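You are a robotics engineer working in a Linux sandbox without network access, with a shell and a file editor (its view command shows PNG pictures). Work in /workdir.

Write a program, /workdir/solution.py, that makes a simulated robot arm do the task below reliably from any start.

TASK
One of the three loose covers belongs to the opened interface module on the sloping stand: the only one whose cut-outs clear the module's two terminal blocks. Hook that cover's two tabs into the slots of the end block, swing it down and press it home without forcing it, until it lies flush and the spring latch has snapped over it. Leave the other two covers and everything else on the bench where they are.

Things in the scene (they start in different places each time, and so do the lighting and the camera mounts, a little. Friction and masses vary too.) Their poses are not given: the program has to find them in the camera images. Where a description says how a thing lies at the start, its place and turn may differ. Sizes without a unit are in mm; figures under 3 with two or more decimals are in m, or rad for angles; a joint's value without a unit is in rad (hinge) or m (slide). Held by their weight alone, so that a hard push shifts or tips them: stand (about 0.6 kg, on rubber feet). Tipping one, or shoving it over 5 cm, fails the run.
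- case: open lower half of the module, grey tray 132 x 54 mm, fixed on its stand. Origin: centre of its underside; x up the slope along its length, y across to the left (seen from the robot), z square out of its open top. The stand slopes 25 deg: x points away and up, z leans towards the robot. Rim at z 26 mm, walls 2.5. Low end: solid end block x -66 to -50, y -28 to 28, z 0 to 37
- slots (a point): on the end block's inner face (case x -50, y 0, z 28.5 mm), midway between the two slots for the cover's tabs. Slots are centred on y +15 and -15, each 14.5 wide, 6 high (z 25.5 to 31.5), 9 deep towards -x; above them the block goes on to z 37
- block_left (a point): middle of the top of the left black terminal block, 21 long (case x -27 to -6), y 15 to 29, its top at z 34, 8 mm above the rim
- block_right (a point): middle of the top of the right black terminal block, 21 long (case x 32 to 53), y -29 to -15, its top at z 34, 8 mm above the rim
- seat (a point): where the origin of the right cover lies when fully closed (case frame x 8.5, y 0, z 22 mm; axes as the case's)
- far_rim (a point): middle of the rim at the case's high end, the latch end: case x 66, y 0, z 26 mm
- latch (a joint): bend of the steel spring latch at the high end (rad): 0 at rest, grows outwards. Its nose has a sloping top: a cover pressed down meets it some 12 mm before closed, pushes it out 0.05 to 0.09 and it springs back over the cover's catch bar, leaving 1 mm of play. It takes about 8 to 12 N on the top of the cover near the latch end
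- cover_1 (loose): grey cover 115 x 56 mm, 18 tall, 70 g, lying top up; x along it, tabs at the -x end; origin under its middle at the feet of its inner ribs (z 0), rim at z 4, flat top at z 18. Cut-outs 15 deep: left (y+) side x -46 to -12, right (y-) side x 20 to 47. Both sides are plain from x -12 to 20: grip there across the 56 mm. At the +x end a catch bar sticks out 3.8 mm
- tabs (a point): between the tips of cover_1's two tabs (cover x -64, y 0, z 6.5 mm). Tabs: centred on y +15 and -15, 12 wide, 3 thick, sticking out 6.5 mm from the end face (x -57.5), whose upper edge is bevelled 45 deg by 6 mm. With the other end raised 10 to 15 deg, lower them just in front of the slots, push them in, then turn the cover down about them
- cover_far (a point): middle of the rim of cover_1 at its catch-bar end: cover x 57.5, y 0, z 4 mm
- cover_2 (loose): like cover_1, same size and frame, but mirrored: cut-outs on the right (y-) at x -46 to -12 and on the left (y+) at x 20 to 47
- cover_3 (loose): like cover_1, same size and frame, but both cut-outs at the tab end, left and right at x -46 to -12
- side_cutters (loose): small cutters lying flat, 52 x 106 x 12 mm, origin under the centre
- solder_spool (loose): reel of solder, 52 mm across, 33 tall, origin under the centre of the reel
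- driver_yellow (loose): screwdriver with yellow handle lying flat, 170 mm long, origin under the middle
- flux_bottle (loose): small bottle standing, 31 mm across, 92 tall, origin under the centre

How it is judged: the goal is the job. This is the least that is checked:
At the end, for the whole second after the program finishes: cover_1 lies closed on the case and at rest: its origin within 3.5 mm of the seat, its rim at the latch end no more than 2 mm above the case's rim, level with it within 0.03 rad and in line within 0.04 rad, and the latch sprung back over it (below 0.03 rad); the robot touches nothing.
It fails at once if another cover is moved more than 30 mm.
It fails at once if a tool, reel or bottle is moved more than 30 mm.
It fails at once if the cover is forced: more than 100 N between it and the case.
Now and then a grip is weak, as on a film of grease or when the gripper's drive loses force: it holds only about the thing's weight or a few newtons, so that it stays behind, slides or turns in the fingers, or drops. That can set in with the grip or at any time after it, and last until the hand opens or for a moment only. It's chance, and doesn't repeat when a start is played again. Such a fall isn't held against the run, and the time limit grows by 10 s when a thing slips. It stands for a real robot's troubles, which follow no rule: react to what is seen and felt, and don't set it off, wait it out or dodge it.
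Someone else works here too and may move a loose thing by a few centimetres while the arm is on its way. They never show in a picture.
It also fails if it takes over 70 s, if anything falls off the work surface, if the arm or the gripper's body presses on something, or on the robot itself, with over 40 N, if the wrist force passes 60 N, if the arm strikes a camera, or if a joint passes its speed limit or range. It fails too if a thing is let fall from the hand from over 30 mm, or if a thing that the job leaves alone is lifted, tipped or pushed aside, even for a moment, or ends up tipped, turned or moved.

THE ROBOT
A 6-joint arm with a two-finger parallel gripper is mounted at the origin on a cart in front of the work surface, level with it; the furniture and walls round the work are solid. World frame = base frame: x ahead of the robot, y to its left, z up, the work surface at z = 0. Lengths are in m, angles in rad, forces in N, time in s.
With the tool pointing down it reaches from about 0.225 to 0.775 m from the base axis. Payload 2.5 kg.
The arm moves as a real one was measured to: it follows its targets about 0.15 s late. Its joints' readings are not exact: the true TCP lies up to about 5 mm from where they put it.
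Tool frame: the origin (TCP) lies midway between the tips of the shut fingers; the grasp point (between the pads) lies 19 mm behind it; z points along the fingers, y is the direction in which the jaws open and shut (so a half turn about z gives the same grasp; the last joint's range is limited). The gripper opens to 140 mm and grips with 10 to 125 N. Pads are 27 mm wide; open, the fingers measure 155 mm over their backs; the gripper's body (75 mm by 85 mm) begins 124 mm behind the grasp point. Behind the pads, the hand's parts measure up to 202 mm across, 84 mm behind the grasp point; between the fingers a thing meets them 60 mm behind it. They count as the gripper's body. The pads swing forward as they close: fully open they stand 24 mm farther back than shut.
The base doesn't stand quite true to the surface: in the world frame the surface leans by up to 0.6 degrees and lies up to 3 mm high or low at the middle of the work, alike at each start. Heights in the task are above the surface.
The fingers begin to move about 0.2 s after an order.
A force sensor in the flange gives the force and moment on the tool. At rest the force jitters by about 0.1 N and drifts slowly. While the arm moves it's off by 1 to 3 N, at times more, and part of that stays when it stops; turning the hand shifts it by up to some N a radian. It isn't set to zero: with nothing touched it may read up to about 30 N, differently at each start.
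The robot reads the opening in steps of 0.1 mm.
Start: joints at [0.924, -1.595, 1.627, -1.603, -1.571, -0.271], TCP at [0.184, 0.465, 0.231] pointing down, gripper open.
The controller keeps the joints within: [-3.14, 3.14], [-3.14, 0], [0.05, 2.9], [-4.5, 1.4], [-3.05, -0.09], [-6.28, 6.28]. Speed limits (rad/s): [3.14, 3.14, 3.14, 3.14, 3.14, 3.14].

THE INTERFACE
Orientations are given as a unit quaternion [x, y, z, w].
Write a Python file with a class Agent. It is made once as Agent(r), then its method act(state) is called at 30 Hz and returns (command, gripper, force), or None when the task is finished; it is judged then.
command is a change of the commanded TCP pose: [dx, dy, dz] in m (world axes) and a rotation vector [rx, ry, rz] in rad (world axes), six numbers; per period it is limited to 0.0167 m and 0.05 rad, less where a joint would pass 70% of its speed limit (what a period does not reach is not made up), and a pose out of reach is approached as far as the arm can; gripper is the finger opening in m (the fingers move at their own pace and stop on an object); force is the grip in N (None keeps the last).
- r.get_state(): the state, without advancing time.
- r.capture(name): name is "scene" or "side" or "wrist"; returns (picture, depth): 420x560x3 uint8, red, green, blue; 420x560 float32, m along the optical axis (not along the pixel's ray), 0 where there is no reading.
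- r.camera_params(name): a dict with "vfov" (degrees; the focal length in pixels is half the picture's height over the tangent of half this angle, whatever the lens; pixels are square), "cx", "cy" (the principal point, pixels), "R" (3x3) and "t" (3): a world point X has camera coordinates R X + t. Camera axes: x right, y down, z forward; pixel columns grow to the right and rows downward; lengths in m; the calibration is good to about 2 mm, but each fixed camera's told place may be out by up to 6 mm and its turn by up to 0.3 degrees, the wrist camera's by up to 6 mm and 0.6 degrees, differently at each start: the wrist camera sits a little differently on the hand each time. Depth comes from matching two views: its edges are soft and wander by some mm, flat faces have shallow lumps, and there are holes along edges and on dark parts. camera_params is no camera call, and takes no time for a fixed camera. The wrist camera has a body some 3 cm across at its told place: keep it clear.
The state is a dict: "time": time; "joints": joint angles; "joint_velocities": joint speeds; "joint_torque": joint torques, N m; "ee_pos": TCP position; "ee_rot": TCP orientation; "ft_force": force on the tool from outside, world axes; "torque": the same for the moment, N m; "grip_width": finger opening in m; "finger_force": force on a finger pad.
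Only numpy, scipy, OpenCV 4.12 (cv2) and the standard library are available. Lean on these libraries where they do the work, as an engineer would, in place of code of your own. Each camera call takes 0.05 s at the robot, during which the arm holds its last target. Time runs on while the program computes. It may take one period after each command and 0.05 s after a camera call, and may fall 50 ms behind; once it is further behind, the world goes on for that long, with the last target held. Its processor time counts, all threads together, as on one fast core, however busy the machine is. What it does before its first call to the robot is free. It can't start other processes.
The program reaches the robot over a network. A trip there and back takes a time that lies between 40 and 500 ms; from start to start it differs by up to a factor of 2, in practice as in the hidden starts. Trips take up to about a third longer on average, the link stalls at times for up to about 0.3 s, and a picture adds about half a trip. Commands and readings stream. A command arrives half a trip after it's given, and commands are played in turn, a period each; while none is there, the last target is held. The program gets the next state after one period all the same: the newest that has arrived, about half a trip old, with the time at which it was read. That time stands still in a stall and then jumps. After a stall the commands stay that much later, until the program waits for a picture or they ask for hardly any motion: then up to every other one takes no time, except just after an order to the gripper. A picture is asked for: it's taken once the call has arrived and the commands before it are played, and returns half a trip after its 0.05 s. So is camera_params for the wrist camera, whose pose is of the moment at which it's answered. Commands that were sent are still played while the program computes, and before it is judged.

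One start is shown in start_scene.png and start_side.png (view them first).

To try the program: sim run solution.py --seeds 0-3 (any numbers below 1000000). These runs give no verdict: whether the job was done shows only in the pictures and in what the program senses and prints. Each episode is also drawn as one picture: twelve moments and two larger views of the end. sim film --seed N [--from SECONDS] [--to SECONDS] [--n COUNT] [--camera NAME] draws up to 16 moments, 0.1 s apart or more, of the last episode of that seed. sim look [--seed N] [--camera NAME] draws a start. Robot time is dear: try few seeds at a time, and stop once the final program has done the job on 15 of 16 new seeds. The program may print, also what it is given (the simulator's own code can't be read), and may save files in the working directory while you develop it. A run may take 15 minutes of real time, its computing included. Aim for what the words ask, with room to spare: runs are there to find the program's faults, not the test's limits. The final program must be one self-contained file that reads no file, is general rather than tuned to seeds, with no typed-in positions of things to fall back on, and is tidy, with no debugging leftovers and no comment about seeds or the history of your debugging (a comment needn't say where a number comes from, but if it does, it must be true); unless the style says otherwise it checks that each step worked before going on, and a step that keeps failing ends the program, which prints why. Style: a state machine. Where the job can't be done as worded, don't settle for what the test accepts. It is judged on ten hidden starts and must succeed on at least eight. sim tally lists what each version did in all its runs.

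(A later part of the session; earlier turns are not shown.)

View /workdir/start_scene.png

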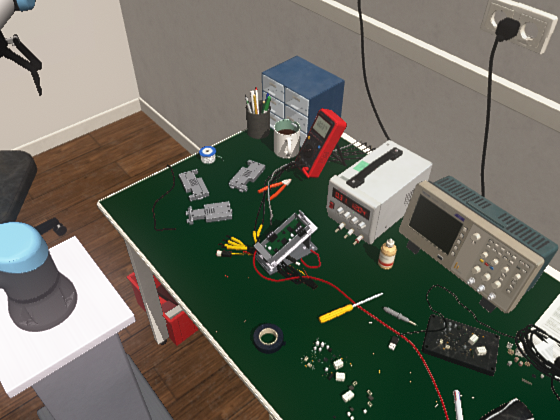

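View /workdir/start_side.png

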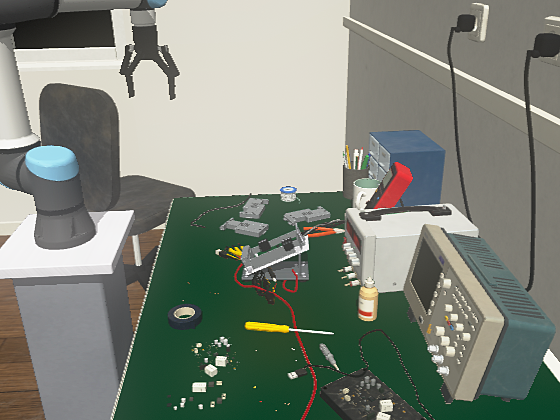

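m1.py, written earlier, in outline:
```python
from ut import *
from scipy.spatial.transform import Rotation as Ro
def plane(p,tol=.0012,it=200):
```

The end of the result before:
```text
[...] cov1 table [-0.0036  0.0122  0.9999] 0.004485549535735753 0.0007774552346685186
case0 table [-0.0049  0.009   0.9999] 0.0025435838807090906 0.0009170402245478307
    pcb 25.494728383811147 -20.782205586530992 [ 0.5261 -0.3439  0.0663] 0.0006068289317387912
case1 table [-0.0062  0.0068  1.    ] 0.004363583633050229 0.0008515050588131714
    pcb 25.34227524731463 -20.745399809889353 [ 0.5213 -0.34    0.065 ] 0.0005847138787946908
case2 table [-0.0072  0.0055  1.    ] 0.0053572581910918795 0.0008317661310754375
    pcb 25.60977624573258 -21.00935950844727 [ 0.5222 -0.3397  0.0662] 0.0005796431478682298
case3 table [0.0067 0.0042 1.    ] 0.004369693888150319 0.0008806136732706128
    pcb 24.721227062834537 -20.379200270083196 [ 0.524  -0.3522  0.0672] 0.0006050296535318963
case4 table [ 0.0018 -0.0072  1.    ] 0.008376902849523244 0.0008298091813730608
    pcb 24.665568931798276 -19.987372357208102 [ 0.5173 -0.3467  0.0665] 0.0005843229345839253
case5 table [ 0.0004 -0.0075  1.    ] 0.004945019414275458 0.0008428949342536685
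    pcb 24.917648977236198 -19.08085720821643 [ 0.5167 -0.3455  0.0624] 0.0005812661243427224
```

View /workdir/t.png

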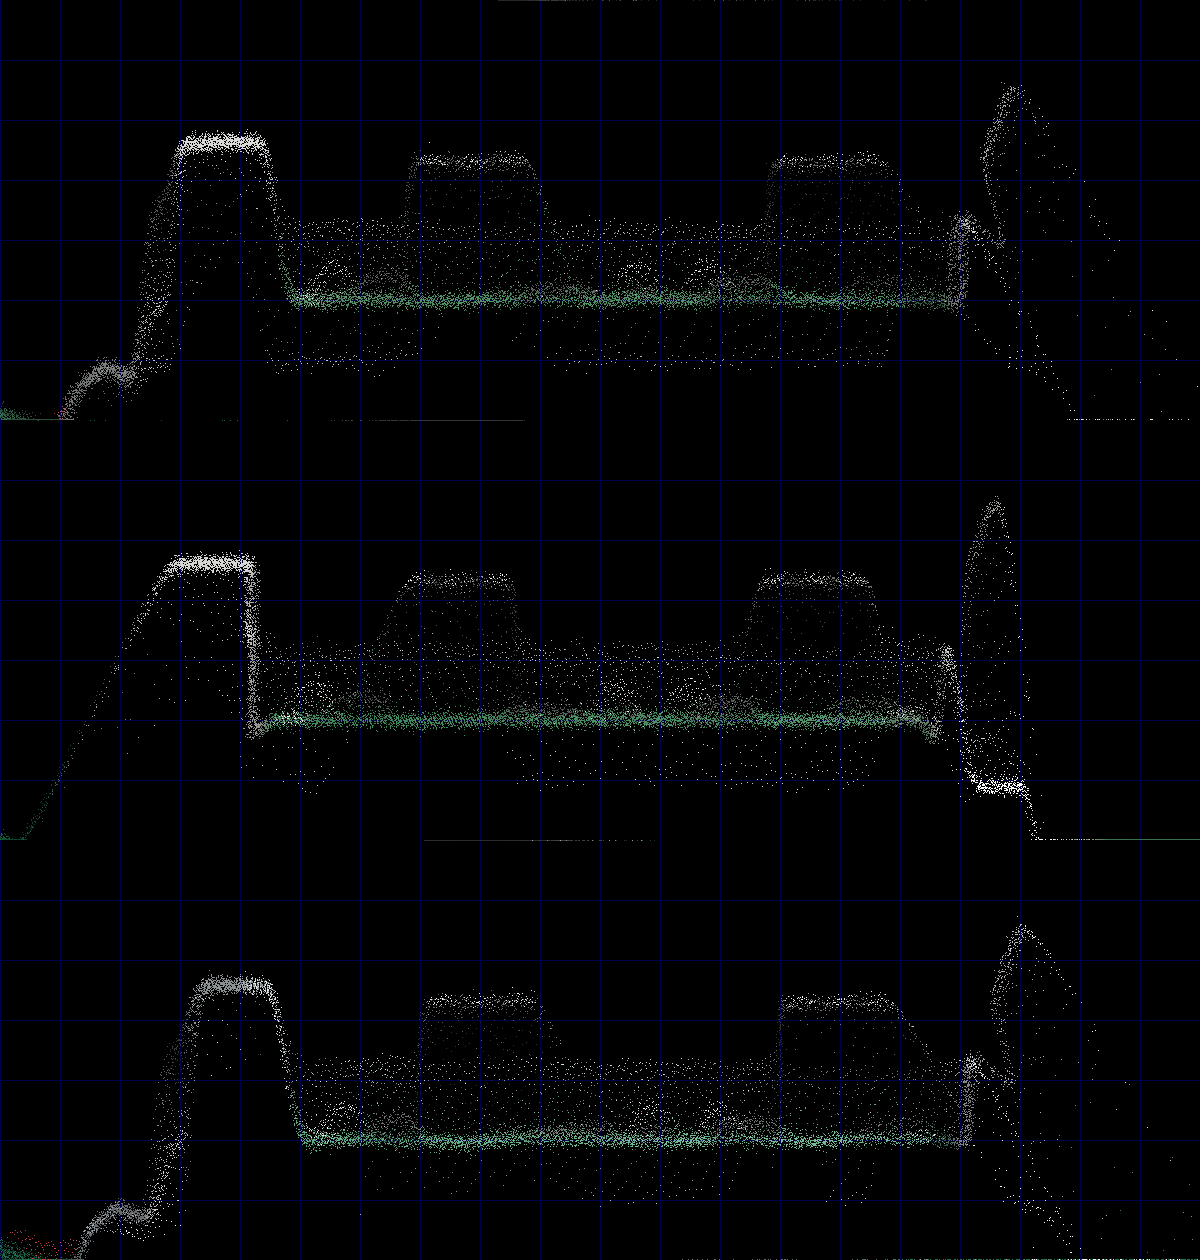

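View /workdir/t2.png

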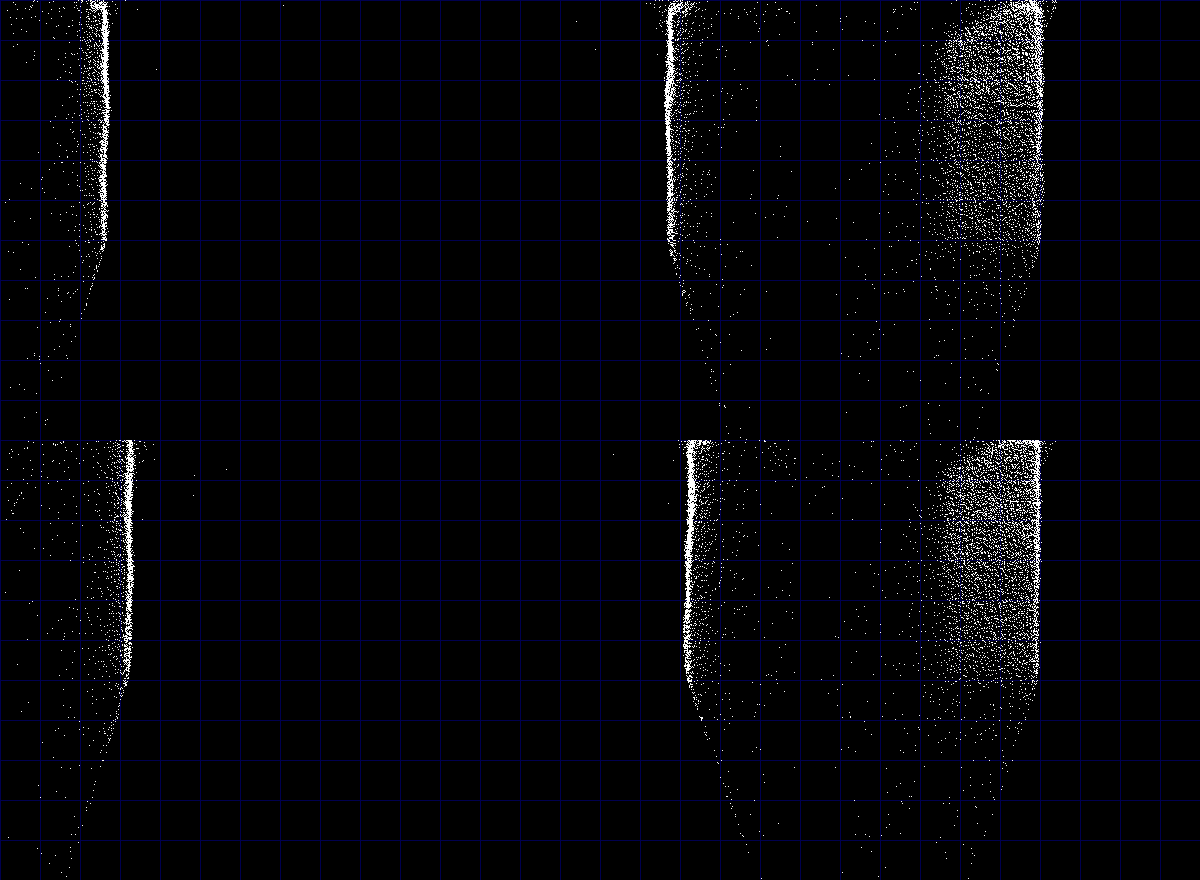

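```bash
cd /workdir; cat > m2.py <<'E'
from m1 import *
from scipy import ndimage as ndi
def ortho(rgb,c,R,o,hx,hy,s=.0002):
    y,x=np.mgrid[hy:-hy:-s,-hx:hx:s];X=o+x[...,None]*R[:,0]+y[...,None]*R[:,1]
    return cv2.remap(rgb,proj(X,c),None,cv2.INTER_CUBIC),x,y
ims=[];fi=[];eb=[];cv=[]
for f in sorted(glob.glob('d/q_*.pkl')):
    d=pickle.load(open(f,'rb'))
    for k in list(d)[4:]:
        (rgb,dep),c,st=d[k];P=cloud(dep,c);r=rgb.astype(int)
        g=(r[...,1]>1.3*r[...,0])&(dep>0)
        p=P[g&(P[...,2]>.025)&(P[...,2]<.12)&(P[...,0]<.62)&(dep>.24)];n,a,kk=plane(p)
        y=np.cross([0,0,1],-n);y/=np.linalg.norm(y);R=np.c_[np.cross(y,n),y,n];o=a+n*.0238
        im,x,y=ortho(rgb,c,R,o,.08,.04);G=im[...,0].astype(np.float32)
        yy,xx=np.mgrid[-18:19,-18:19]*.2;t=cv2.GaussianBlur((np.hypot(xx,yy)<2.5).astype(np.float32),(0,0),3)
        S=np.pad(cv2.matchTemplate(G,t,cv2.TM_CCOEFF_NORMED),18)
        Z=cv2.remap(((P-o)@n).astype(np.float32),proj(o+x[...,None]*R[:,0]+y[...,None]*R[:,1],c),None,0)
        pk=(S==ndi.maximum_filter(S,15))&(S>.8)&(abs(Z)<.003);q=np.c_[x[pk],y[pk]]*1000;q=q[np.argsort(q[:,0])]
        if len(q)!=6: print(k,len(q));continue
        A,B=q[:3].mean(0),q[3:].mean(0);ang=np.arctan2(*(B-A)[::-1])-np.arctan2(-44,59)
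        print(k,np.linalg.norm(A-B),np.hypot(59,44),np.degrees(ang),np.diff(q[:,0]),S[pk])
        R2=R@Ro.from_euler('z',ang).as_matrix();o2=o+R[:,:2]@(A+B)/2000-R2[:,0]*.013
        L=(P-a)@n*1000;Q=(P-o2)@R2*1000
        print('   z',[np.median(L[(abs(Q[...,0]-u)<hu)&(abs(Q[...,1]-v)<hv)&(dep>0)&(L>15)]) for u,v,hu,hv in((-58,0,4,23),(-16.5,22,7,4),(42.5,-22,7,4))])
        ims.append(ortho(rgb,c,R2,o2-n*.0004,.08,.04,.000125)[0]);eb.append(ortho(rgb,c,R2,o2+n*.0026,.08,.04,.000125)[0])
    (rgb,dep),c,st=d['cov1'];Rt=Ro.from_quat(st['ee_rot']).as_matrix()
    im=cv2.resize(np.clip(rgb[230:370,80:480,::-1]*2.,0,255).astype(np.uint8),None,fx=4,fy=4,interpolation=cv2.INTER_CUBIC)
    for s in(-1,1):
        X=np.array([[-13.5,70*s,-85],[-13.5,70*s,-24],[13.5,70*s,-24],[13.5,77.5*s,-24],[13.5,77.5*s,-85]])/1000@Rt.T+st['ee_pos']
        cv2.polylines(im,[((proj(X,c)-[80,230]+.5)*4).astype(int)],False,(0,0,255))
    fi.append(im)
o=[]
for I in(ims,eb):
    im=np.mean(I,0).astype(np.uint8)[...,::-1].copy()
    for x0,x1,y0,y1 in((-66,-50,-28,28),(-27,-6,15,29),(32,53,-29,-15)): cv2.rectangle(im,(640+8*x0,320-8*y0),(640+8*x1,320-8*y1),(0,0,255))
    o.append(im)
cv2.imwrite('t.png',np.vstack(o));cv2.imwrite('t2.png',np.vstack(fi))
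E
python3 m2.py
```

View /workdir/t.png

View /workdir/t2.png

```text
case0 72.44556577182624 73.60027173862879 2.6293009531395954 [ 6.6  6.6 46.8  6.6  6.6] [0.9818 0.9804 0.9819 0.9645 0.9662 0.9648]
   z [np.float64(26.245469576703016), np.float64(23.3938509532518), np.float64(22.991379554624253)]
case1 72.31747906127381 73.60027173862879 2.496753754738732 [ 6.6  6.6 46.6  6.6  6.6] [0.9776 0.9746 0.9779 0.9565 0.9576 0.9614]
   z [np.float64(26.363694035788804), np.float64(23.091777203692995), np.float64(23.11225022331224)]
case2 72.40386730002756 73.60027173862879 1.8388746314440645 [ 6.6  6.6 46.2  6.6  6.6] [0.9798 0.9773 0.9818 0.9626 0.9603 0.9502]
   z [np.float64(26.275927548564823), np.float64(23.18272214825032), np.float64(23.555014619795216)]
case3 72.22938767873119 73.60027173862879 3.845524042678751 [ 6.4  6.8 47.4  6.6  6.6] [0.913  0.9224 0.9352 0.9626 0.9575 0.9473]
   z [np.float64(26.175820506497196), np.float64(23.915220042183634), np.float64(22.93596043757312)]
case4 5
case5 72.35468194940809 73.60027173862879 1.6183861890201352 [ 6.6  6.6 46.   6.6  6.6] [0.9738 0.9682 0.9772 0.9742 0.9801 0.9827]
   z [np.float64(26.11718631704268), np.float64(23.109206715945877), np.float64(23.320013980260793)]
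case0 5
case1 71.61194810303034 73.60027173862879 3.1424844261091414 [ 6.4  6.6 46.6  6.6  6.4] [0.9371 0.9377 0.9419 0.9206 0.9208 0.9185]
   z [np.float64(25.7694666706211), np.float64(191.56327961499858), np.float64(22.96881947292082)]
case2 71.50089354531018 73.60027173862879 3.083401815805456 [ 6.6  6.4 46.6  6.4  6.6] [0.9547 0.9556 0.9592 0.9512 0.9483 0.9547]
   z [np.float64(26.056168660968826), np.float64(23.466851005026392), np.float64(22.673026800918677)]
case3 71.685764897146 73.60027173862879 3.0536922075751995 [ 6.6  6.6 46.6  6.4  6.6] [0.9304 0.9357 0.9335 0.9406 0.9355 0.941 ]
   z [np.float64(25.82697865265539), np.float64(22.499815597816223), np.float64(233.64716436174763)]
case4 5
case5 71.70464110192279 73.60027173862879 1.7090905895412332 [ 6.4  6.4 45.8  6.6  6.4] [0.9549 0.9556 0.9601 0.9476 0.959  0.9555]
   z [np.float64(25.86875671658823), np.float64(176.21649828105944), np.float64(22.736824971300692)]
```

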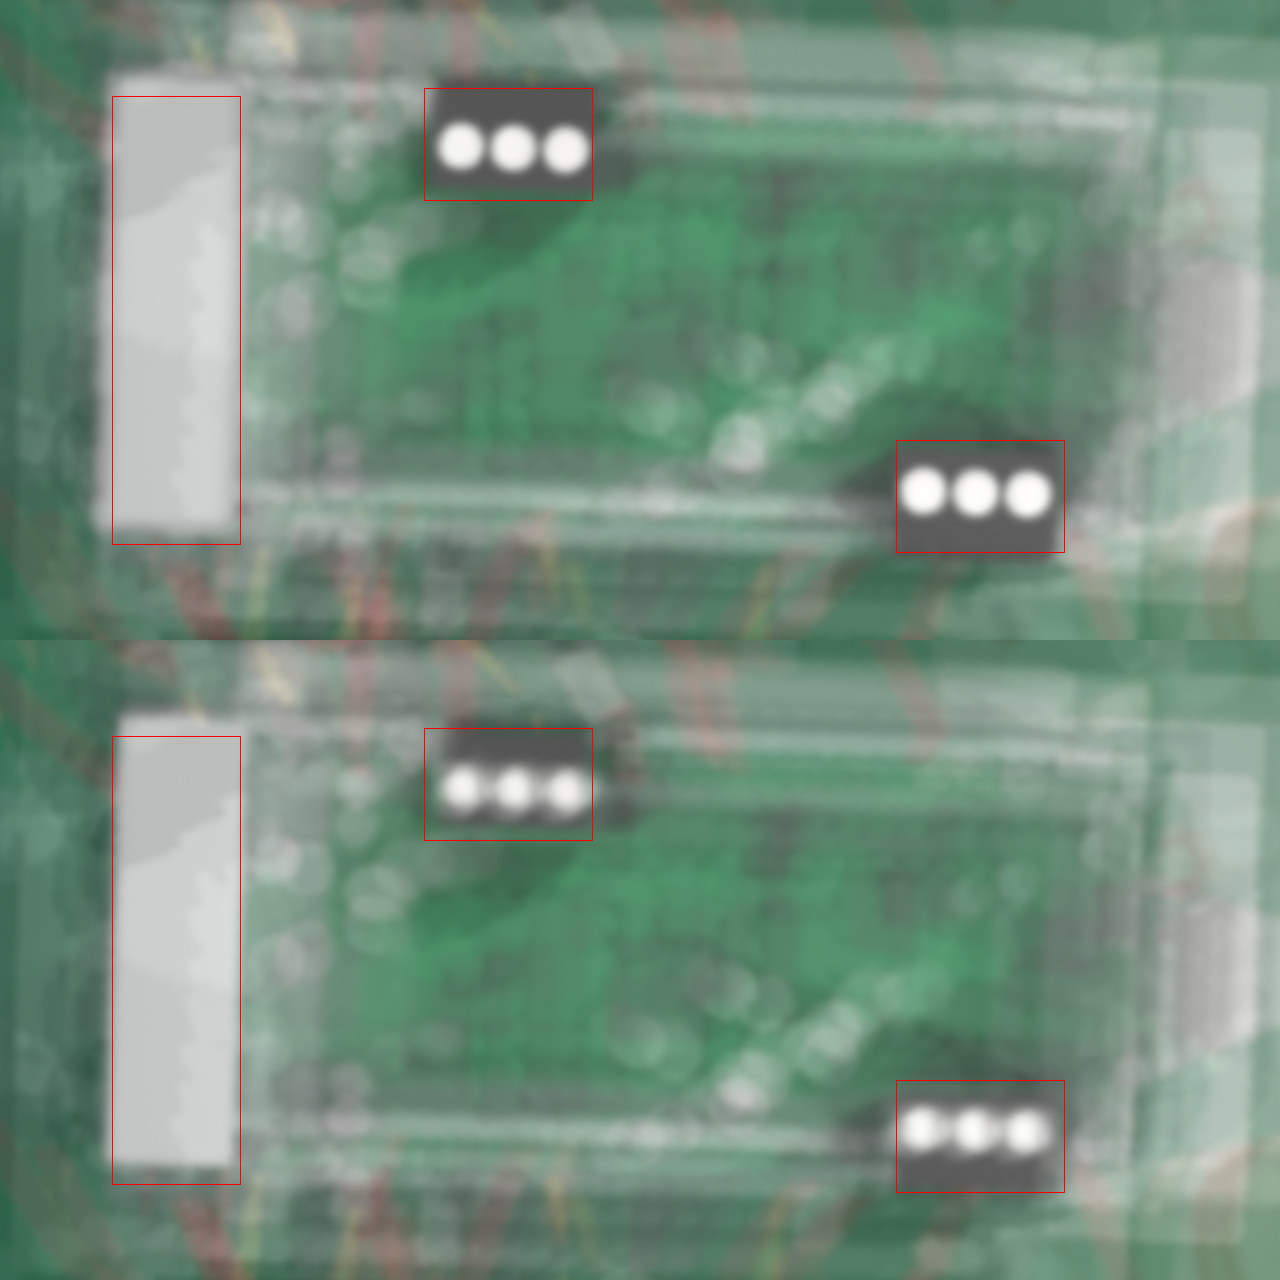

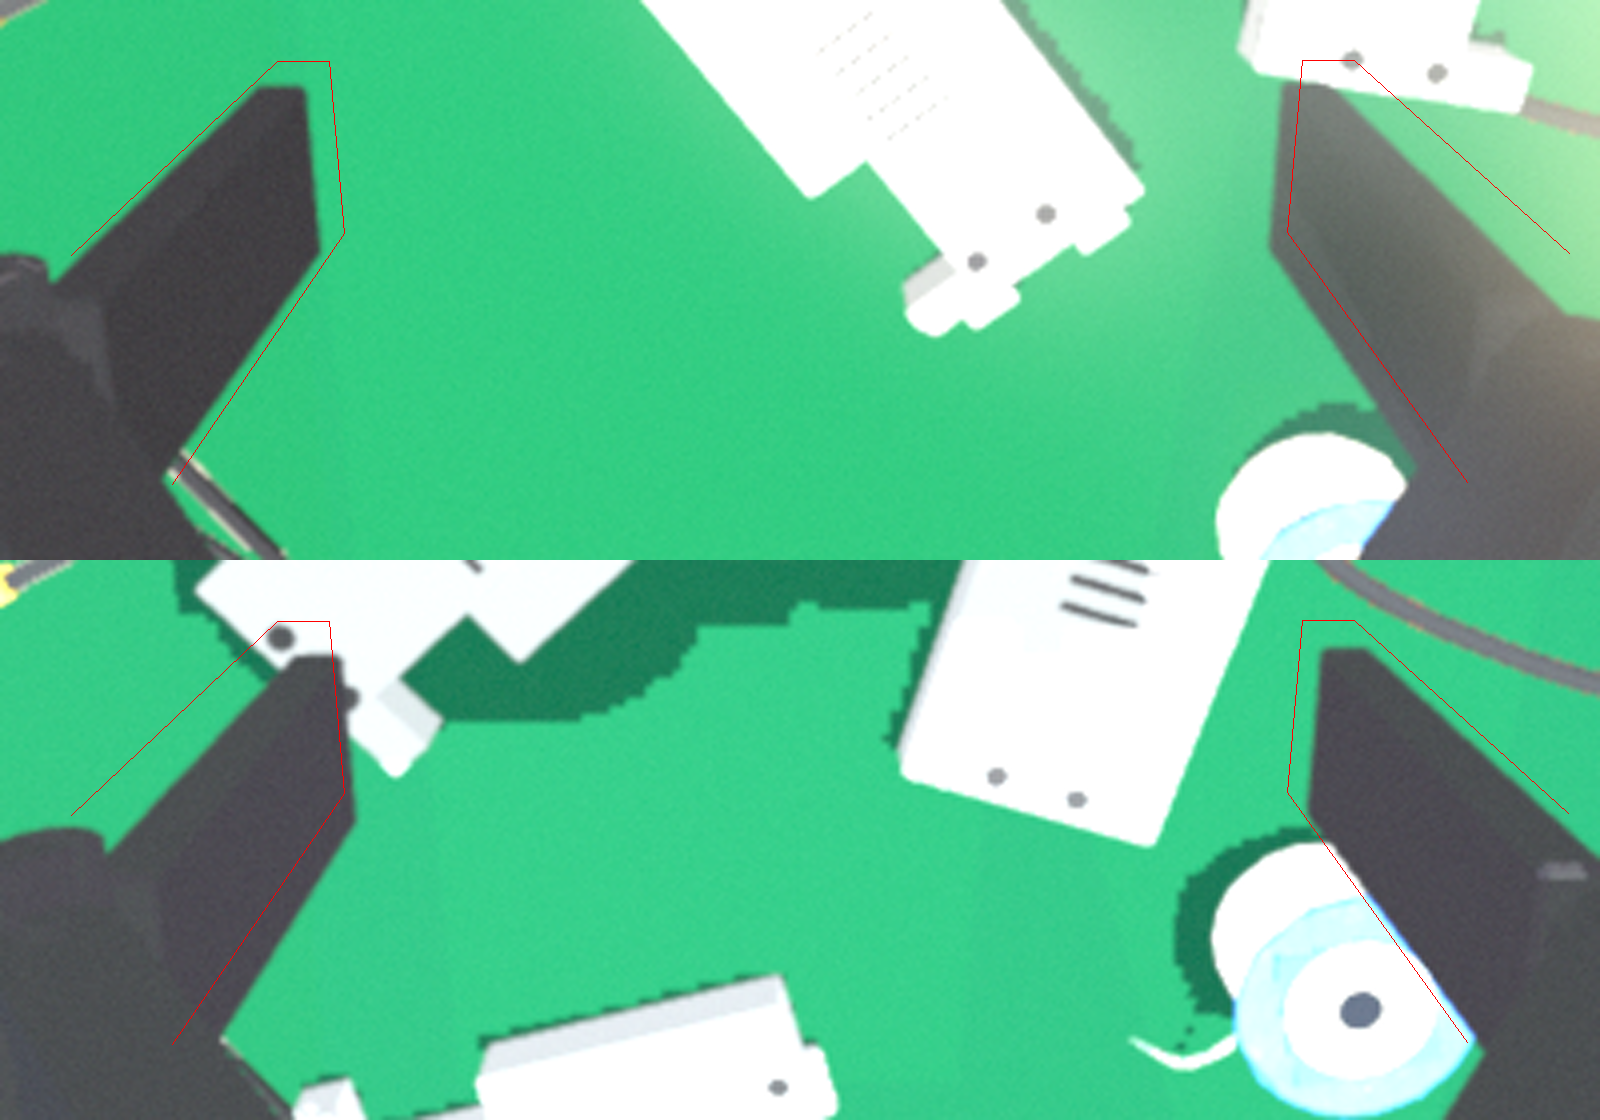

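```bash
cd /workdir; cat > vis.py <<'E'
"""Hook the matching cover into the interface module, swing it down and latch it.

The fixed scene camera only says where to look. All fine work is measured with the wrist
camera, which sees the cover and the case in one picture, so that the errors of the arm and
of the camera mount cancel. Poses are 4x4 matrices; lengths are in metres.
"""
from dataclasses import dataclass

import cv2
import numpy as np
from scipy import ndimage
from scipy.optimize import least_squares
from scipy.spatial.transform import Rotation

cv2.setNumThreads(1)

MM = 1e-3
DEG = np.pi / 180


# ---------------------------------------------------------------- geometry

def pose(position=(0, 0, 0), rotvec=(0, 0, 0)):
    T = np.eye(4)
    T[:3, :3] = cv2.Rodrigues(np.array(rotvec, float))[0]
    T[:3, 3] = position
    return T


def shift(x=0.0, y=0.0, z=0.0):
    return pose((x, y, z))


def turn(x=0.0, y=0.0, z=0.0):
    return pose(rotvec=(x, y, z))


inv = np.linalg.inv
norm = np.linalg.norm


def apply(T, points):
    return np.asarray(points) @ T[:3, :3].T + T[:3, 3]


def rotvec_of(T):
    return Rotation.from_matrix(T[:3, :3]).as_rotvec()


def yaw_of(T):
    return np.arctan2(T[1, 0], T[0, 0])


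def close_to(A, B, distance, angle):
    return norm(A[:3, 3] - B[:3, 3]) < distance and norm(rotvec_of(inv(A) @ B)) < angle


def grid(half_x, half_y, step, z=0.0):
    """Level grid of points round the origin: rows along y, columns along x."""
    nx, ny = round(half_x / step), round(half_y / step)
    y, x = np.mgrid[-ny:ny + 1, -nx:nx + 1] * step
    return np.dstack([x, y, np.full(x.shape, z)])


def inside(points, box, margin=0.0):
    """Which points lie over box = (x0, x1, y0, y1), grown by margin; both are in mm."""
    x, y = points[..., 0] / MM, points[..., 1] / MM
    return ((x >= box[0] - margin) & (x <= box[1] + margin)
            & (y >= box[2] - margin) & (y <= box[3] + margin))


def fit_plane(points):
    """Frame on the plane that most of the points lie on: z up out of it, x up its slope."""
    keep = np.ones(len(points), bool)
    for _ in range(6):
        centre = points[keep].mean(0)
        normal = np.linalg.eigh(np.cov(points[keep].T))[1][:, 0]
        off = abs((points - centre) @ normal)
        keep = off <= max(2 * np.median(off), MM)
    normal = normal * np.sign(normal[2])
    return (pose(centre) @ turn(z=np.arctan2(-normal[1], -normal[0]))
            @ turn(y=-np.arccos(min(normal[2], 1.0))))


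# ---------------------------------------------------------------- the parts

@dataclass
class Part:
    """What the wrist camera tracks of a part, in the part's own frame."""
    marks: np.ndarray       # centres of its round screw heads
    mark_radius: float
    mark_sign: int          # +1 light on dark, -1 dark on light
    faces: np.ndarray       # points on its flat upward faces


def face(box, z):
    points = grid(70 * MM, 30 * MM, 2 * MM, z)
    return points[inside(points, box, -3)]


def cover_outline(points, margin=0.0):
    """Which points lie over the flat top of the right cover."""
    mask = inside(points, COVER_TOP_BOX, margin)
    for box in CUT_OUTS:
        mask &= ~inside(points, box, -margin)
    return mask


SLOPE = 25 * DEG
BOARD_Z = 10.8 * MM
SEAT = shift(8.5 * MM, 0, 22 * MM)
CASE = Part(
    marks=MM * np.array([(x + dx, y, 34.5) for x, y in ((-16.5, 20.5), (42.5, -20.5))
                         for dx in (-6.5, 0, 6.5)]),
    mark_radius=2.5 * MM, mark_sign=1,
    faces=np.vstack([face((-66, -50, -28, 28), 37 * MM), face((-27, -6, 15, 29), 34 * MM),
                     face((32, 53, -29, -15), 34 * MM), face((-44, 60, -14, 14), BOARD_Z)]))

COVER_TOP = 18 * MM
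COVER_WIDTH = 56 * MM
COVER_TOP_BOX = (-51.5, 57.5, -28, 28)
CUT_OUTS = ((-46, -12, 13, 28), (20, 47, -28, -13))
TAB_TIPS = MM * np.array([-64, 0, 6.5])
COVER_FAR = MM * np.array([57.5, 0, 4])
COVER_GRID = grid(72 * MM, 72 * MM, 2 * MM, COVER_TOP)
COVER_PATTERN = (2.0 * cover_outline(COVER_GRID)
                 - inside(COVER_GRID, COVER_TOP_BOX, 8)).astype(np.float32)
COVER = Part(
    marks=MM * np.array([(x, y, 18.2) for x in (-48, 48) for y in (-9, 9)]),
    mark_radius=2.5 * MM, mark_sign=-1,
    faces=COVER_GRID[cover_outline(COVER_GRID, -4)])

FULL_OPENING = 140 * MM
# Edges of the fully open pad on the tool's +y side that stand out against the background.
PAD_CORNERS = MM * np.array([(-13.5, 70, -70), (-13.5, 70, -24), (13.5, 70, -24), (13.5, 77, -24)])


# ---------------------------------------------------------------- seeing

class View:
    """One colour and depth picture, with the camera's pose in the world."""

    def __init__(self, picture, params, camera, depth_scale=1.0):
        self.rgb = picture[0].astype(np.float32)
        self.red = np.ascontiguousarray(self.rgb[..., 0])
        depth = picture[1].astype(np.float32)
        self.depth = np.where(depth > 0, depth, cv2.medianBlur(depth, 3)) * np.float32(depth_scale)
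        self.focal = depth.shape[0] / 2 / np.tan(params["vfov"] * DEG / 2)
        self.centre = np.array([params["cx"], params["cy"]])
        self.camera = camera
        self.from_world = inv(camera)

    def project(self, points):
        local = apply(self.from_world, points)
        return local[..., :2] / local[..., 2:] * self.focal + self.centre

    def unproject(self, pixels, depth):
        depth = np.where(depth > 0, depth, np.nan)[..., None]
        return apply(self.camera, np.concatenate([(pixels - self.centre) / self.focal * depth, depth], -1))

    def cloud(self):
        """The world point of every pixel, NaN where there is no depth."""
        return self.unproject(np.dstack(np.indices(self.depth.shape)[::-1]), self.depth)

    def surface(self, frame, points):
        """What is seen on the lines of sight through the points, all in the given frame."""
        pixels = self.project(apply(frame, points)).round()
        return apply(inv(frame), self.unproject(pixels, sample(self.depth, pixels, cv2.INTER_NEAREST)))

    def green(self):
        return self.rgb[..., 1] > 1.25 * self.red + 3

    def grey(self):
        red, green, blue = cv2.split(self.rgb)
        low, high = cv2.min(cv2.min(red, green), blue), cv2.max(cv2.max(red, green), blue)
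        return (low > 55) & (low > 0.75 * high)


def camera_pose(params):
    T = shift(*params["t"])
    T[:3, :3] = params["R"]
    return inv(T)


def sample(image, pixels, mode=cv2.INTER_CUBIC):
    rows = pixels.reshape(-1, pixels.shape[-2], 2).astype(np.float32)
    return cv2.remap(image, rows, None, mode).reshape(pixels.shape[:-1])


def regions(mask, min_pixels):
    """The connected regions of a mask, largest first."""
    _, labels, stats, _ = cv2.connectedComponentsWithStats(mask.astype(np.uint8), connectivity=4)
    sizes = stats[1:, cv2.CC_STAT_AREA]
    return [labels == i + 1 for i in np.argsort(-sizes) if sizes[i] >= min_pixels]


def match_turned(image, pattern, angles, method):
    """For the square pattern centred on each pixel: its best score, and the angle that gives it."""
    half = len(pattern) // 2
    padded = np.pad(image.astype(np.float32), half)
    scores = np.array([cv2.matchTemplate(padded, cv2.warpAffine(
        pattern, cv2.getRotationMatrix2D((half, half), -angle / DEG, 1), pattern.shape), method)
        for angle in angles])
    return scores.max(0), angles[scores.argmax(0)]


def peak(scores):
    return np.unravel_index(np.argmax(scores), scores.shape)


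def peaks(scores, spacing, count):
    found = np.argwhere((scores == ndimage.maximum_filter(scores, spacing)) & (scores > 0))
    return sorted(map(tuple, found), key=lambda cell: -scores[cell])[:count]


class BenchMap:
    """Coarse top-down map, from the scene camera, of the surface within the arm's reach."""
    STEP = 6 * MM
    REACH = 0.775

    def __init__(self, view):
        self.cells = grid(self.REACH / 2 + 0.05, self.REACH, self.STEP, COVER_TOP)
        self.cells[..., 0] += self.REACH / 2 + 0.05
        radius = norm(self.cells[..., :2], axis=-1)
        self.reachable = (radius > 0.225) & (radius < self.REACH)
        points = view.cloud()[view.depth > 0]
        index = np.round((points - self.cells[0, 0]) / self.STEP).astype(int)[:, 1::-1]
        use = ((index >= 0) & (index < radius.shape)).all(1) & (points[:, 2] < 0.2)
        self.height = np.zeros(radius.shape)
        np.maximum.at(self.height, tuple(index[use].T), points[use, 2])
        self.height = ndimage.median_filter(self.height, 3)
        low = abs(view.surface(np.eye(4), self.cells)[..., 2] - 12 * MM) < 25 * MM
        self.low_grey = low * sample(view.grey().astype(np.float32), view.project(self.cells),
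                                     cv2.INTER_LINEAR)

    def case_guesses(self):
        """Poses of the things most like a free-standing ramp of the case's size, best first."""
        local = grid(0.11, 0.11, self.STEP)
        ramp = inside(local, (-70, 65, -32, 32)) * (0.075 + local[..., 0] * np.tan(SLOPE))
        scores, yaws = match_turned(self.height, ramp.astype(np.float32),
                                    np.arange(-45, 46, 9) * DEG, cv2.TM_CCOEFF_NORMED)
        return [pose((*self.cells[cell][:2], 0.05), (0, 0, yaws[cell])) @ turn(y=-SLOPE)
                for cell in peaks(scores * self.reachable * (self.height > 0.04), 21, 3)]

    def cover_guesses(self):
        """Places of the low grey things of about a cover's size."""
        local = grid(72 * MM, 72 * MM, self.STEP)
        body = inside(local, COVER_TOP_BOX)
        pattern = (2.0 * body - inside(local, COVER_TOP_BOX, 14)) / body.sum()
        scores, _ = match_turned(self.low_grey, pattern.astype(np.float32),
                                 np.arange(0, 180, 15) * DEG, cv2.TM_CCORR)
        return [self.cells[cell] for cell in peaks((scores - 0.3) * self.reachable, 15, 3)]

    def highest_between(self, start, end, radius):
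        offset, line = self.cells[..., :2] - start[:2], end[:2] - start[:2]
        along = np.clip(offset @ line / max(line @ line, 1e-9), 0, 1)
        return self.height[norm(offset - along[..., None] * line, axis=-1) < radius].max(initial=0)


def calibrate_mount(view):
    """The camera's pose on the hand, from the open pads in a view posed in the tool frame."""
    points, normals = [], []
    for side in (1, -1):
        corners = PAD_CORNERS * (1, side, 1)
        for a, b in zip(corners, corners[1:]):
            du, dv = view.project(b) - view.project(a)
            points += list(a + np.linspace(0.25, 0.75, 10)[:, None] * (b - a))
            normals += [side * np.array([dv, -du]) / np.hypot(du, dv)] * 10
    points, normals = np.array(points), np.array(normals)
    light = view.rgb.max(2)

    def contrast(pixels, gap):
        return sample(light, pixels + gap * normals) - sample(light, pixels - gap * normals)

    tries = view.project(points) + grid(22, 22, 1)[..., :2].reshape(-1, 1, 2)
    rough = tries[np.argmax(np.tanh(contrast(tries, 1.0) / 40).sum(1))]
    across = rough + np.arange(-3, 3.01, 0.1)[:, None, None] * normals
    strength = contrast(across, 0.7)
    edges = across[strength.argmax(0), np.arange(len(points))]
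    clear = strength.max(0) > 8

    def misfit(x):
        off = ((view.project(apply(pose(x[:3] * MM, x[3:] * DEG), points)) - edges) * normals).sum(1)
        return np.r_[off[clear], x[3:] * (4, 4, 1)]

    fit = least_squares(misfit, np.zeros(6), loss="soft_l1", f_scale=0.5)
    if (abs(fit.fun[:-3]) < 0.7).sum() < 0.7 * len(points):
        return None
    return inv(pose(fit.x[:3] * MM, fit.x[3:] * DEG)) @ view.camera


def find_marks(view, part, guess, search):
    """The part's screw heads that show within `search` of the guess, and their pixels."""
    step, slack = 0.25 * MM, 7
    stamp = norm(grid(part.mark_radius + MM, part.mark_radius + MM, step), axis=-1) < part.mark_radius
    stamp = part.mark_sign * cv2.GaussianBlur(stamp.astype(np.float32), (0, 0), 2)
    half = len(stamp) // 2
    reach = search + (half + slack) * step
    patch = grid(reach, reach, step)
    maps = []
    for mark in part.marks:
        image = sample(view.red, view.project(apply(guess, mark + patch)))
        contrast = cv2.matchTemplate(image, stamp, cv2.TM_CCOEFF) / (stamp.var() * stamp.size)
        maps.append(cv2.matchTemplate(image, stamp, cv2.TM_CCOEFF_NORMED) * (contrast > 15))
    votes = sum(ndimage.maximum_filter(m.clip(0) ** 3, slack) + m.clip(0) ** 3 for m in maps)
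    row, col = peak(votes[slack:-slack, slack:-slack])
    window = np.s_[row:row + 2 * slack + 1, col:col + 2 * slack + 1]
    offsets = patch[half:-half, half:-half][window].reshape(-1, 3)
    marks, pixels = [], []
    for mark, scores in zip(part.marks, maps):
        scores = scores[window].ravel()
        if scores.max() > 0.8:
            offset = np.average(offsets, 0, (scores - scores.max() + 0.08).clip(0))
            marks.append(mark)
            pixels.append(view.project(apply(guess, mark + offset)))
    return np.array(marks), np.array(pixels)


def fit_part(view, part, guess, search, free_scale=False):
    """Refine a pose on screw heads (colour) and flat faces (depth): (pose, depth scale) or None."""
    marks, pixels = find_marks(view, part, guess, search)
    if len(marks) <= len(part.marks) // 2:
        return None
    x = np.zeros(7)
    eye = view.camera[:3, 3]

    def unpack(x):
        return guess @ pose(x[:3] * MM, x[3:6] * DEG), 1 + free_scale * x[6] / 100

    def misfit(x):
        T, scale = unpack(x)
        in_picture = (view.project(apply(T, marks)) - pixels).ravel()
        in_depth = apply(inv(T), eye + (seen - eye) * scale)[:, 2] - heights
        return np.r_[in_picture / 0.15, in_depth / (1.5 * MM), x[3:]]

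    for gate in (4 * MM, 1.5 * MM):
        T, scale = unpack(x)
        seen = apply(T, view.surface(T, part.faces))
        use = abs(apply(inv(T), eye + (seen - eye) * scale)[:, 2] - part.faces[:, 2]) < gate
        if use.sum() < 30:
            return None
        seen, heights = seen[use], part.faces[use, 2]
        x = least_squares(misfit, x, loss="soft_l1", ftol=1e-4).x
    T, scale = unpack(x)
    if np.median(norm(view.project(apply(T, marks)) - pixels, axis=1)) > 1.0:
        return None
    return T, scale


def track(view, part, guess, search=3 * MM):
    fit = fit_part(view, part, guess, search)
    return None if fit is None else fit[0]


def find_case(view, near):
    """Find the case by its sloping green board: (pose, depth scale) or None."""
    cloud = view.cloud()
    board = view.green() & (cloud[..., 2] > 0.028) & (norm(cloud - near, axis=-1) < 0.12)
    for region in regions(ndimage.binary_erosion(board), 400)[:3]:
        guess = fit_plane(cloud[region]) @ shift(z=-BOARD_Z)
        if abs(np.arccos(guess[2, 2]) - SLOPE) < 5 * DEG:
            rough = fit_part(view, CASE, guess, 30 * MM, free_scale=True)
            if rough is not None:
                return fit_part(view, CASE, rough[0], 8 * MM, free_scale=True)
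    return None


def top_evidence(view, frame, points):
    """+1 where a surface lies at the points, -1 where the view goes past them, 0 where hidden."""
    above = view.surface(frame, points)[..., 2] - points[..., 2]
    return 1.0 * (abs(above) <= 2.2 * MM) - (above < -2.2 * MM)


def outline_score(view, cover):
    """How well the right cover's outline fits at a pose; 0 if its cut-outs are not the ones seen."""
    evidence = top_evidence(view, cover, COVER_GRID)
    for box in CUT_OUTS:
        cut = evidence[inside(COVER_GRID, box, -2)]
        opposite = evidence[inside(COVER_GRID * (1, -1, 1), box, -2)]
        if cut.mean() > -0.2 or opposite.mean() < 0.2:
            return 0.0
    return (evidence * COVER_PATTERN).sum() / abs(evidence * COVER_PATTERN).sum()


def find_cover(view):
    """Pose of the right cover, wherever in the view its top shows, or None."""
    cloud = view.cloud()
    bend = cv2.GaussianBlur(view.depth, (0, 0), 1) - cv2.GaussianBlur(view.depth, (0, 0), 2)
    flat = view.grey() & (abs(bend) < 0.002 * view.depth) & (cloud[..., 2] > 6 * MM)
    window = grid(80 * MM, 80 * MM, 2 * MM, COVER_TOP)
    best, best_score = None, 0.7
    for region in regions(ndimage.binary_opening(flat, iterations=2), 400):
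        points = cloud[region][::3]
        frame = fit_plane(points) @ shift(z=-COVER_TOP)
        size = sorted(cv2.minAreaRect(apply(inv(frame), points)[:, :2].astype(np.float32))[1])
        if not (0.02 < size[0] < 0.13 and 0.045 < size[1] < 0.2):
            continue
        scores, angles = match_turned(top_evidence(view, frame, window), COVER_PATTERN,
                                      np.arange(0, 180, 3) * DEG, cv2.TM_CCORR)
        cell = peak(scores)
        if scores[cell] < 0.45 * abs(COVER_PATTERN).sum():
            continue
        for end in (0, np.pi):
            guess = frame @ pose((*window[cell][:2], 0), (0, 0, angles[cell] + end))
            cover = track(view, COVER, guess, 9 * MM)
            score = 0.0 if cover is None else outline_score(view, cover)
            if score > best_score:
                best, best_score = cover, score
    return best
E
cat > t1.py <<'E'
from vis import *
import pickle,glob,time,vis
np.set_printoptions(precision=3,suppress=True,linewidth=160)
for f in sorted(glob.glob('p_*.pkl'))+sorted(glob.glob('d/q_*.pkl')):
    d=pickle.load(open(f,'rb'));t=time.time()
    b=BenchMap(View(d['scene'][0],d['scene'][1],camera_pose(d['scene'][1])))
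    print(f,[(g[:2,3],round(yaw_of(g)/DEG)) for g in b.case_guesses()],[c[:2] for c in b.cover_guesses()],time.time()-t)
    for k in d:
        if k in('scene','side','st'):continue
        st=d['st'] if 'st' in d else d[k][2];T=pose(st['ee_pos'],Rotation.from_quat(st['ee_rot']).as_rotvec())
        told=inv(T)@camera_pose(d[k][1]);t=time.time()
        m=calibrate_mount(View(d[k][0],d[k][1],told))
        if m is None: print(k,None);continue
        print('  ',k,(m@inv(told))[:3,3]/MM,rotvec_of(m@inv(told))/DEG,round(time.time()-t,2),end=' ')
        v=View(d[k][0],d[k][1],T@m);t=time.time()
        if 'case' in k:
            r=find_case(v,b.case_guesses()[0][:3,3])
            if r: print(r[0][:3,3]/MM,Rotation.from_matrix(r[0][:3,:3]).as_euler('ZYX',degrees=True),round(r[1],4),round(time.time()-t,2),end='')
        print()
ims=[]
def tr(view,part,g,s):
    ims.append(cv2.remap(view.rgb,view.project(apply(g,grid(.07,.035,.00025,.018))).astype(np.float32),None,cv2.INTER_CUBIC)[::-1,:,::-1])
vis.track=tr
for f,s in zip(sorted(glob.glob('d/q_*.pkl')),(.993,1.003)):
    d=pickle.load(open(f,'rb'));k='cov1';t=time.time();find_cover(View(d[k][0],d[k][1],camera_pose(d[k][1]),s));print(time.time()-t)
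cv2.imwrite('t.png',np.vstack([np.hstack(ims[i:i+2]) for i in range(0,len(ims),2)]))
E
python3 t1.py
```

View /workdir/t.png

```text
p_2140458.pkl [(array([ 0.521, -0.216]), -18), (array([ 0.72 , -0.282]), 45), (array([ 0.774, -0.048]), -9)] [array([0.438, 0.108]), array([0.594, 0.078]), array([ 0.485, -0.048])] 0.09228134155273438
   wrist [ 5.271 -2.184  0.709] [ 0.12   1.367 -0.31 ] 0.03 
p_2140461.pkl [(array([ 0.425, -0.246]), 9), (array([ 0.726, -0.27 ]), 45), (array([ 0.774, -0.048]), -9)] [array([ 0.413, -0.012]), array([0.545, 0.078]), array([ 0.635, -0.042])] 0.06222677230834961
   wrist [ 0.754 -0.335  2.703] [ 0.226  0.05  -0.086] 0.02 
p_2140465.pkl [(array([ 0.527, -0.354]), -18), (array([0.521, 0.15 ]), 27), (array([ 0.72 , -0.288]), 45)] [array([ 0.444, -0.024]), array([0.594, 0.   ]), array([0.462, 0.108])] 0.0529632568359375
   wrist [ 4.078 -2.232  3.129] [-0.032  1.188  0.395] 0.02 
d/q_0.537.pkl [(array([ 0.527, -0.24 ]), 27), (array([0.576, 0.174]), -9), (array([ 0.726, -0.27 ]), 45)] [array([0.474, 0.066]), array([0.425, 0.174]), array([0.677, 0.066])] 0.06639909744262695
   cov0 [3.895 3.228 1.827] [-0.123  1.857  0.135] 0.02 
   cov1 [3.059 3.235 2.026] [0.042 0.898 0.346] 0.02 
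   case0 [2.644 3.155 2.081] [0.037 0.212 0.429] 0.02 [ 510.841 -241.728   49.   ] [ 17.75  -25.184   0.565] 0.9938 0.1
   case1 [3.876 3.176 2.041] [-0.019  1.892  0.114] 0.02 [ 508.819 -241.145   47.531] [ 17.748 -23.717   0.579] 0.9946 0.09
   case2 [3.437 3.272 2.276] [-0.003  1.368  0.141] 0.02 [ 510.683 -240.502   48.183] [ 17.752 -24.325   0.911] 0.9943 0.09
   case3 [3.577 3.164 2.031] [-0.045  1.415  0.171] 0.02 [ 510.411 -238.627   48.43 ] [ 17.497 -25.747   1.823] 0.9974 0.09
   case4 [3.219 3.135 2.097] [-0.114  1.01   0.058] 0.02 [ 511.828 -241.668   49.171] [ 18.208 -25.856  -0.321] 0.9941 0.09
   case5 [2.863 3.042 2.286] [-0.121  0.278  0.14 ] 0.02 [ 512.163 -240.591   48.502] [ 17.967 -25.388   0.217] 0.9933 0.09
d/q_2.561.pkl [(array([ 0.527, -0.354]), -18), (array([0.521, 0.15 ]), 27), (array([ 0.72 , -0.288]), 45)] [array([ 0.444, -0.024]), array([0.594, 0.   ]), array([0.462, 0.108])] 0.05726742744445801
   cov0 [ 4.035 -2.32   3.083] [-0.034  1.127  0.371] 0.02 
   cov1 [ 4.556 -2.31   2.619] [-0.067  1.743  0.349] 0.02 
   case0 [ 4.209 -2.244  2.817] [-0.047  1.221  0.355] 0.02 
   case1 [ 4.242 -2.216  2.71 ] [-0.054  1.215  0.352] 0.02 [ 518.425 -345.209   48.643] [-19.549 -24.363  -0.293] 1.0019 0.09
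   case2 [ 3.88  -2.18   2.777] [0.01  0.602 0.354] 0.02 [ 520.49  -344.941   49.211] [-19.949 -25.143  -0.131] 1.0038 0.09
   case3 [ 4.048 -2.318  2.592] [-0.105  0.951  0.27 ] 0.02 [ 518.158 -343.745   50.149] [-19.689 -24.734   0.291] 1.0019 0.09
   case4 [ 3.644 -2.125  2.771] [0.03  0.148 0.274] 0.02 [ 519.155 -344.312   49.865] [-19.395 -25.191   1.001] 1.0042 0.09
   case5 [ 4.018 -2.229  2.796] [-0.093  0.848  0.377] 0.02 [ 521.49  -343.932   50.094] [-19.776 -25.807   1.072] 1.0017 0.09
0.11795878410339355
0.14631390571594238
[ WARN:0@2.734] global loadsave.cpp:1063 imwrite_ Unsupported depth image for selected encoder is fallbacked to CV_8U.
```

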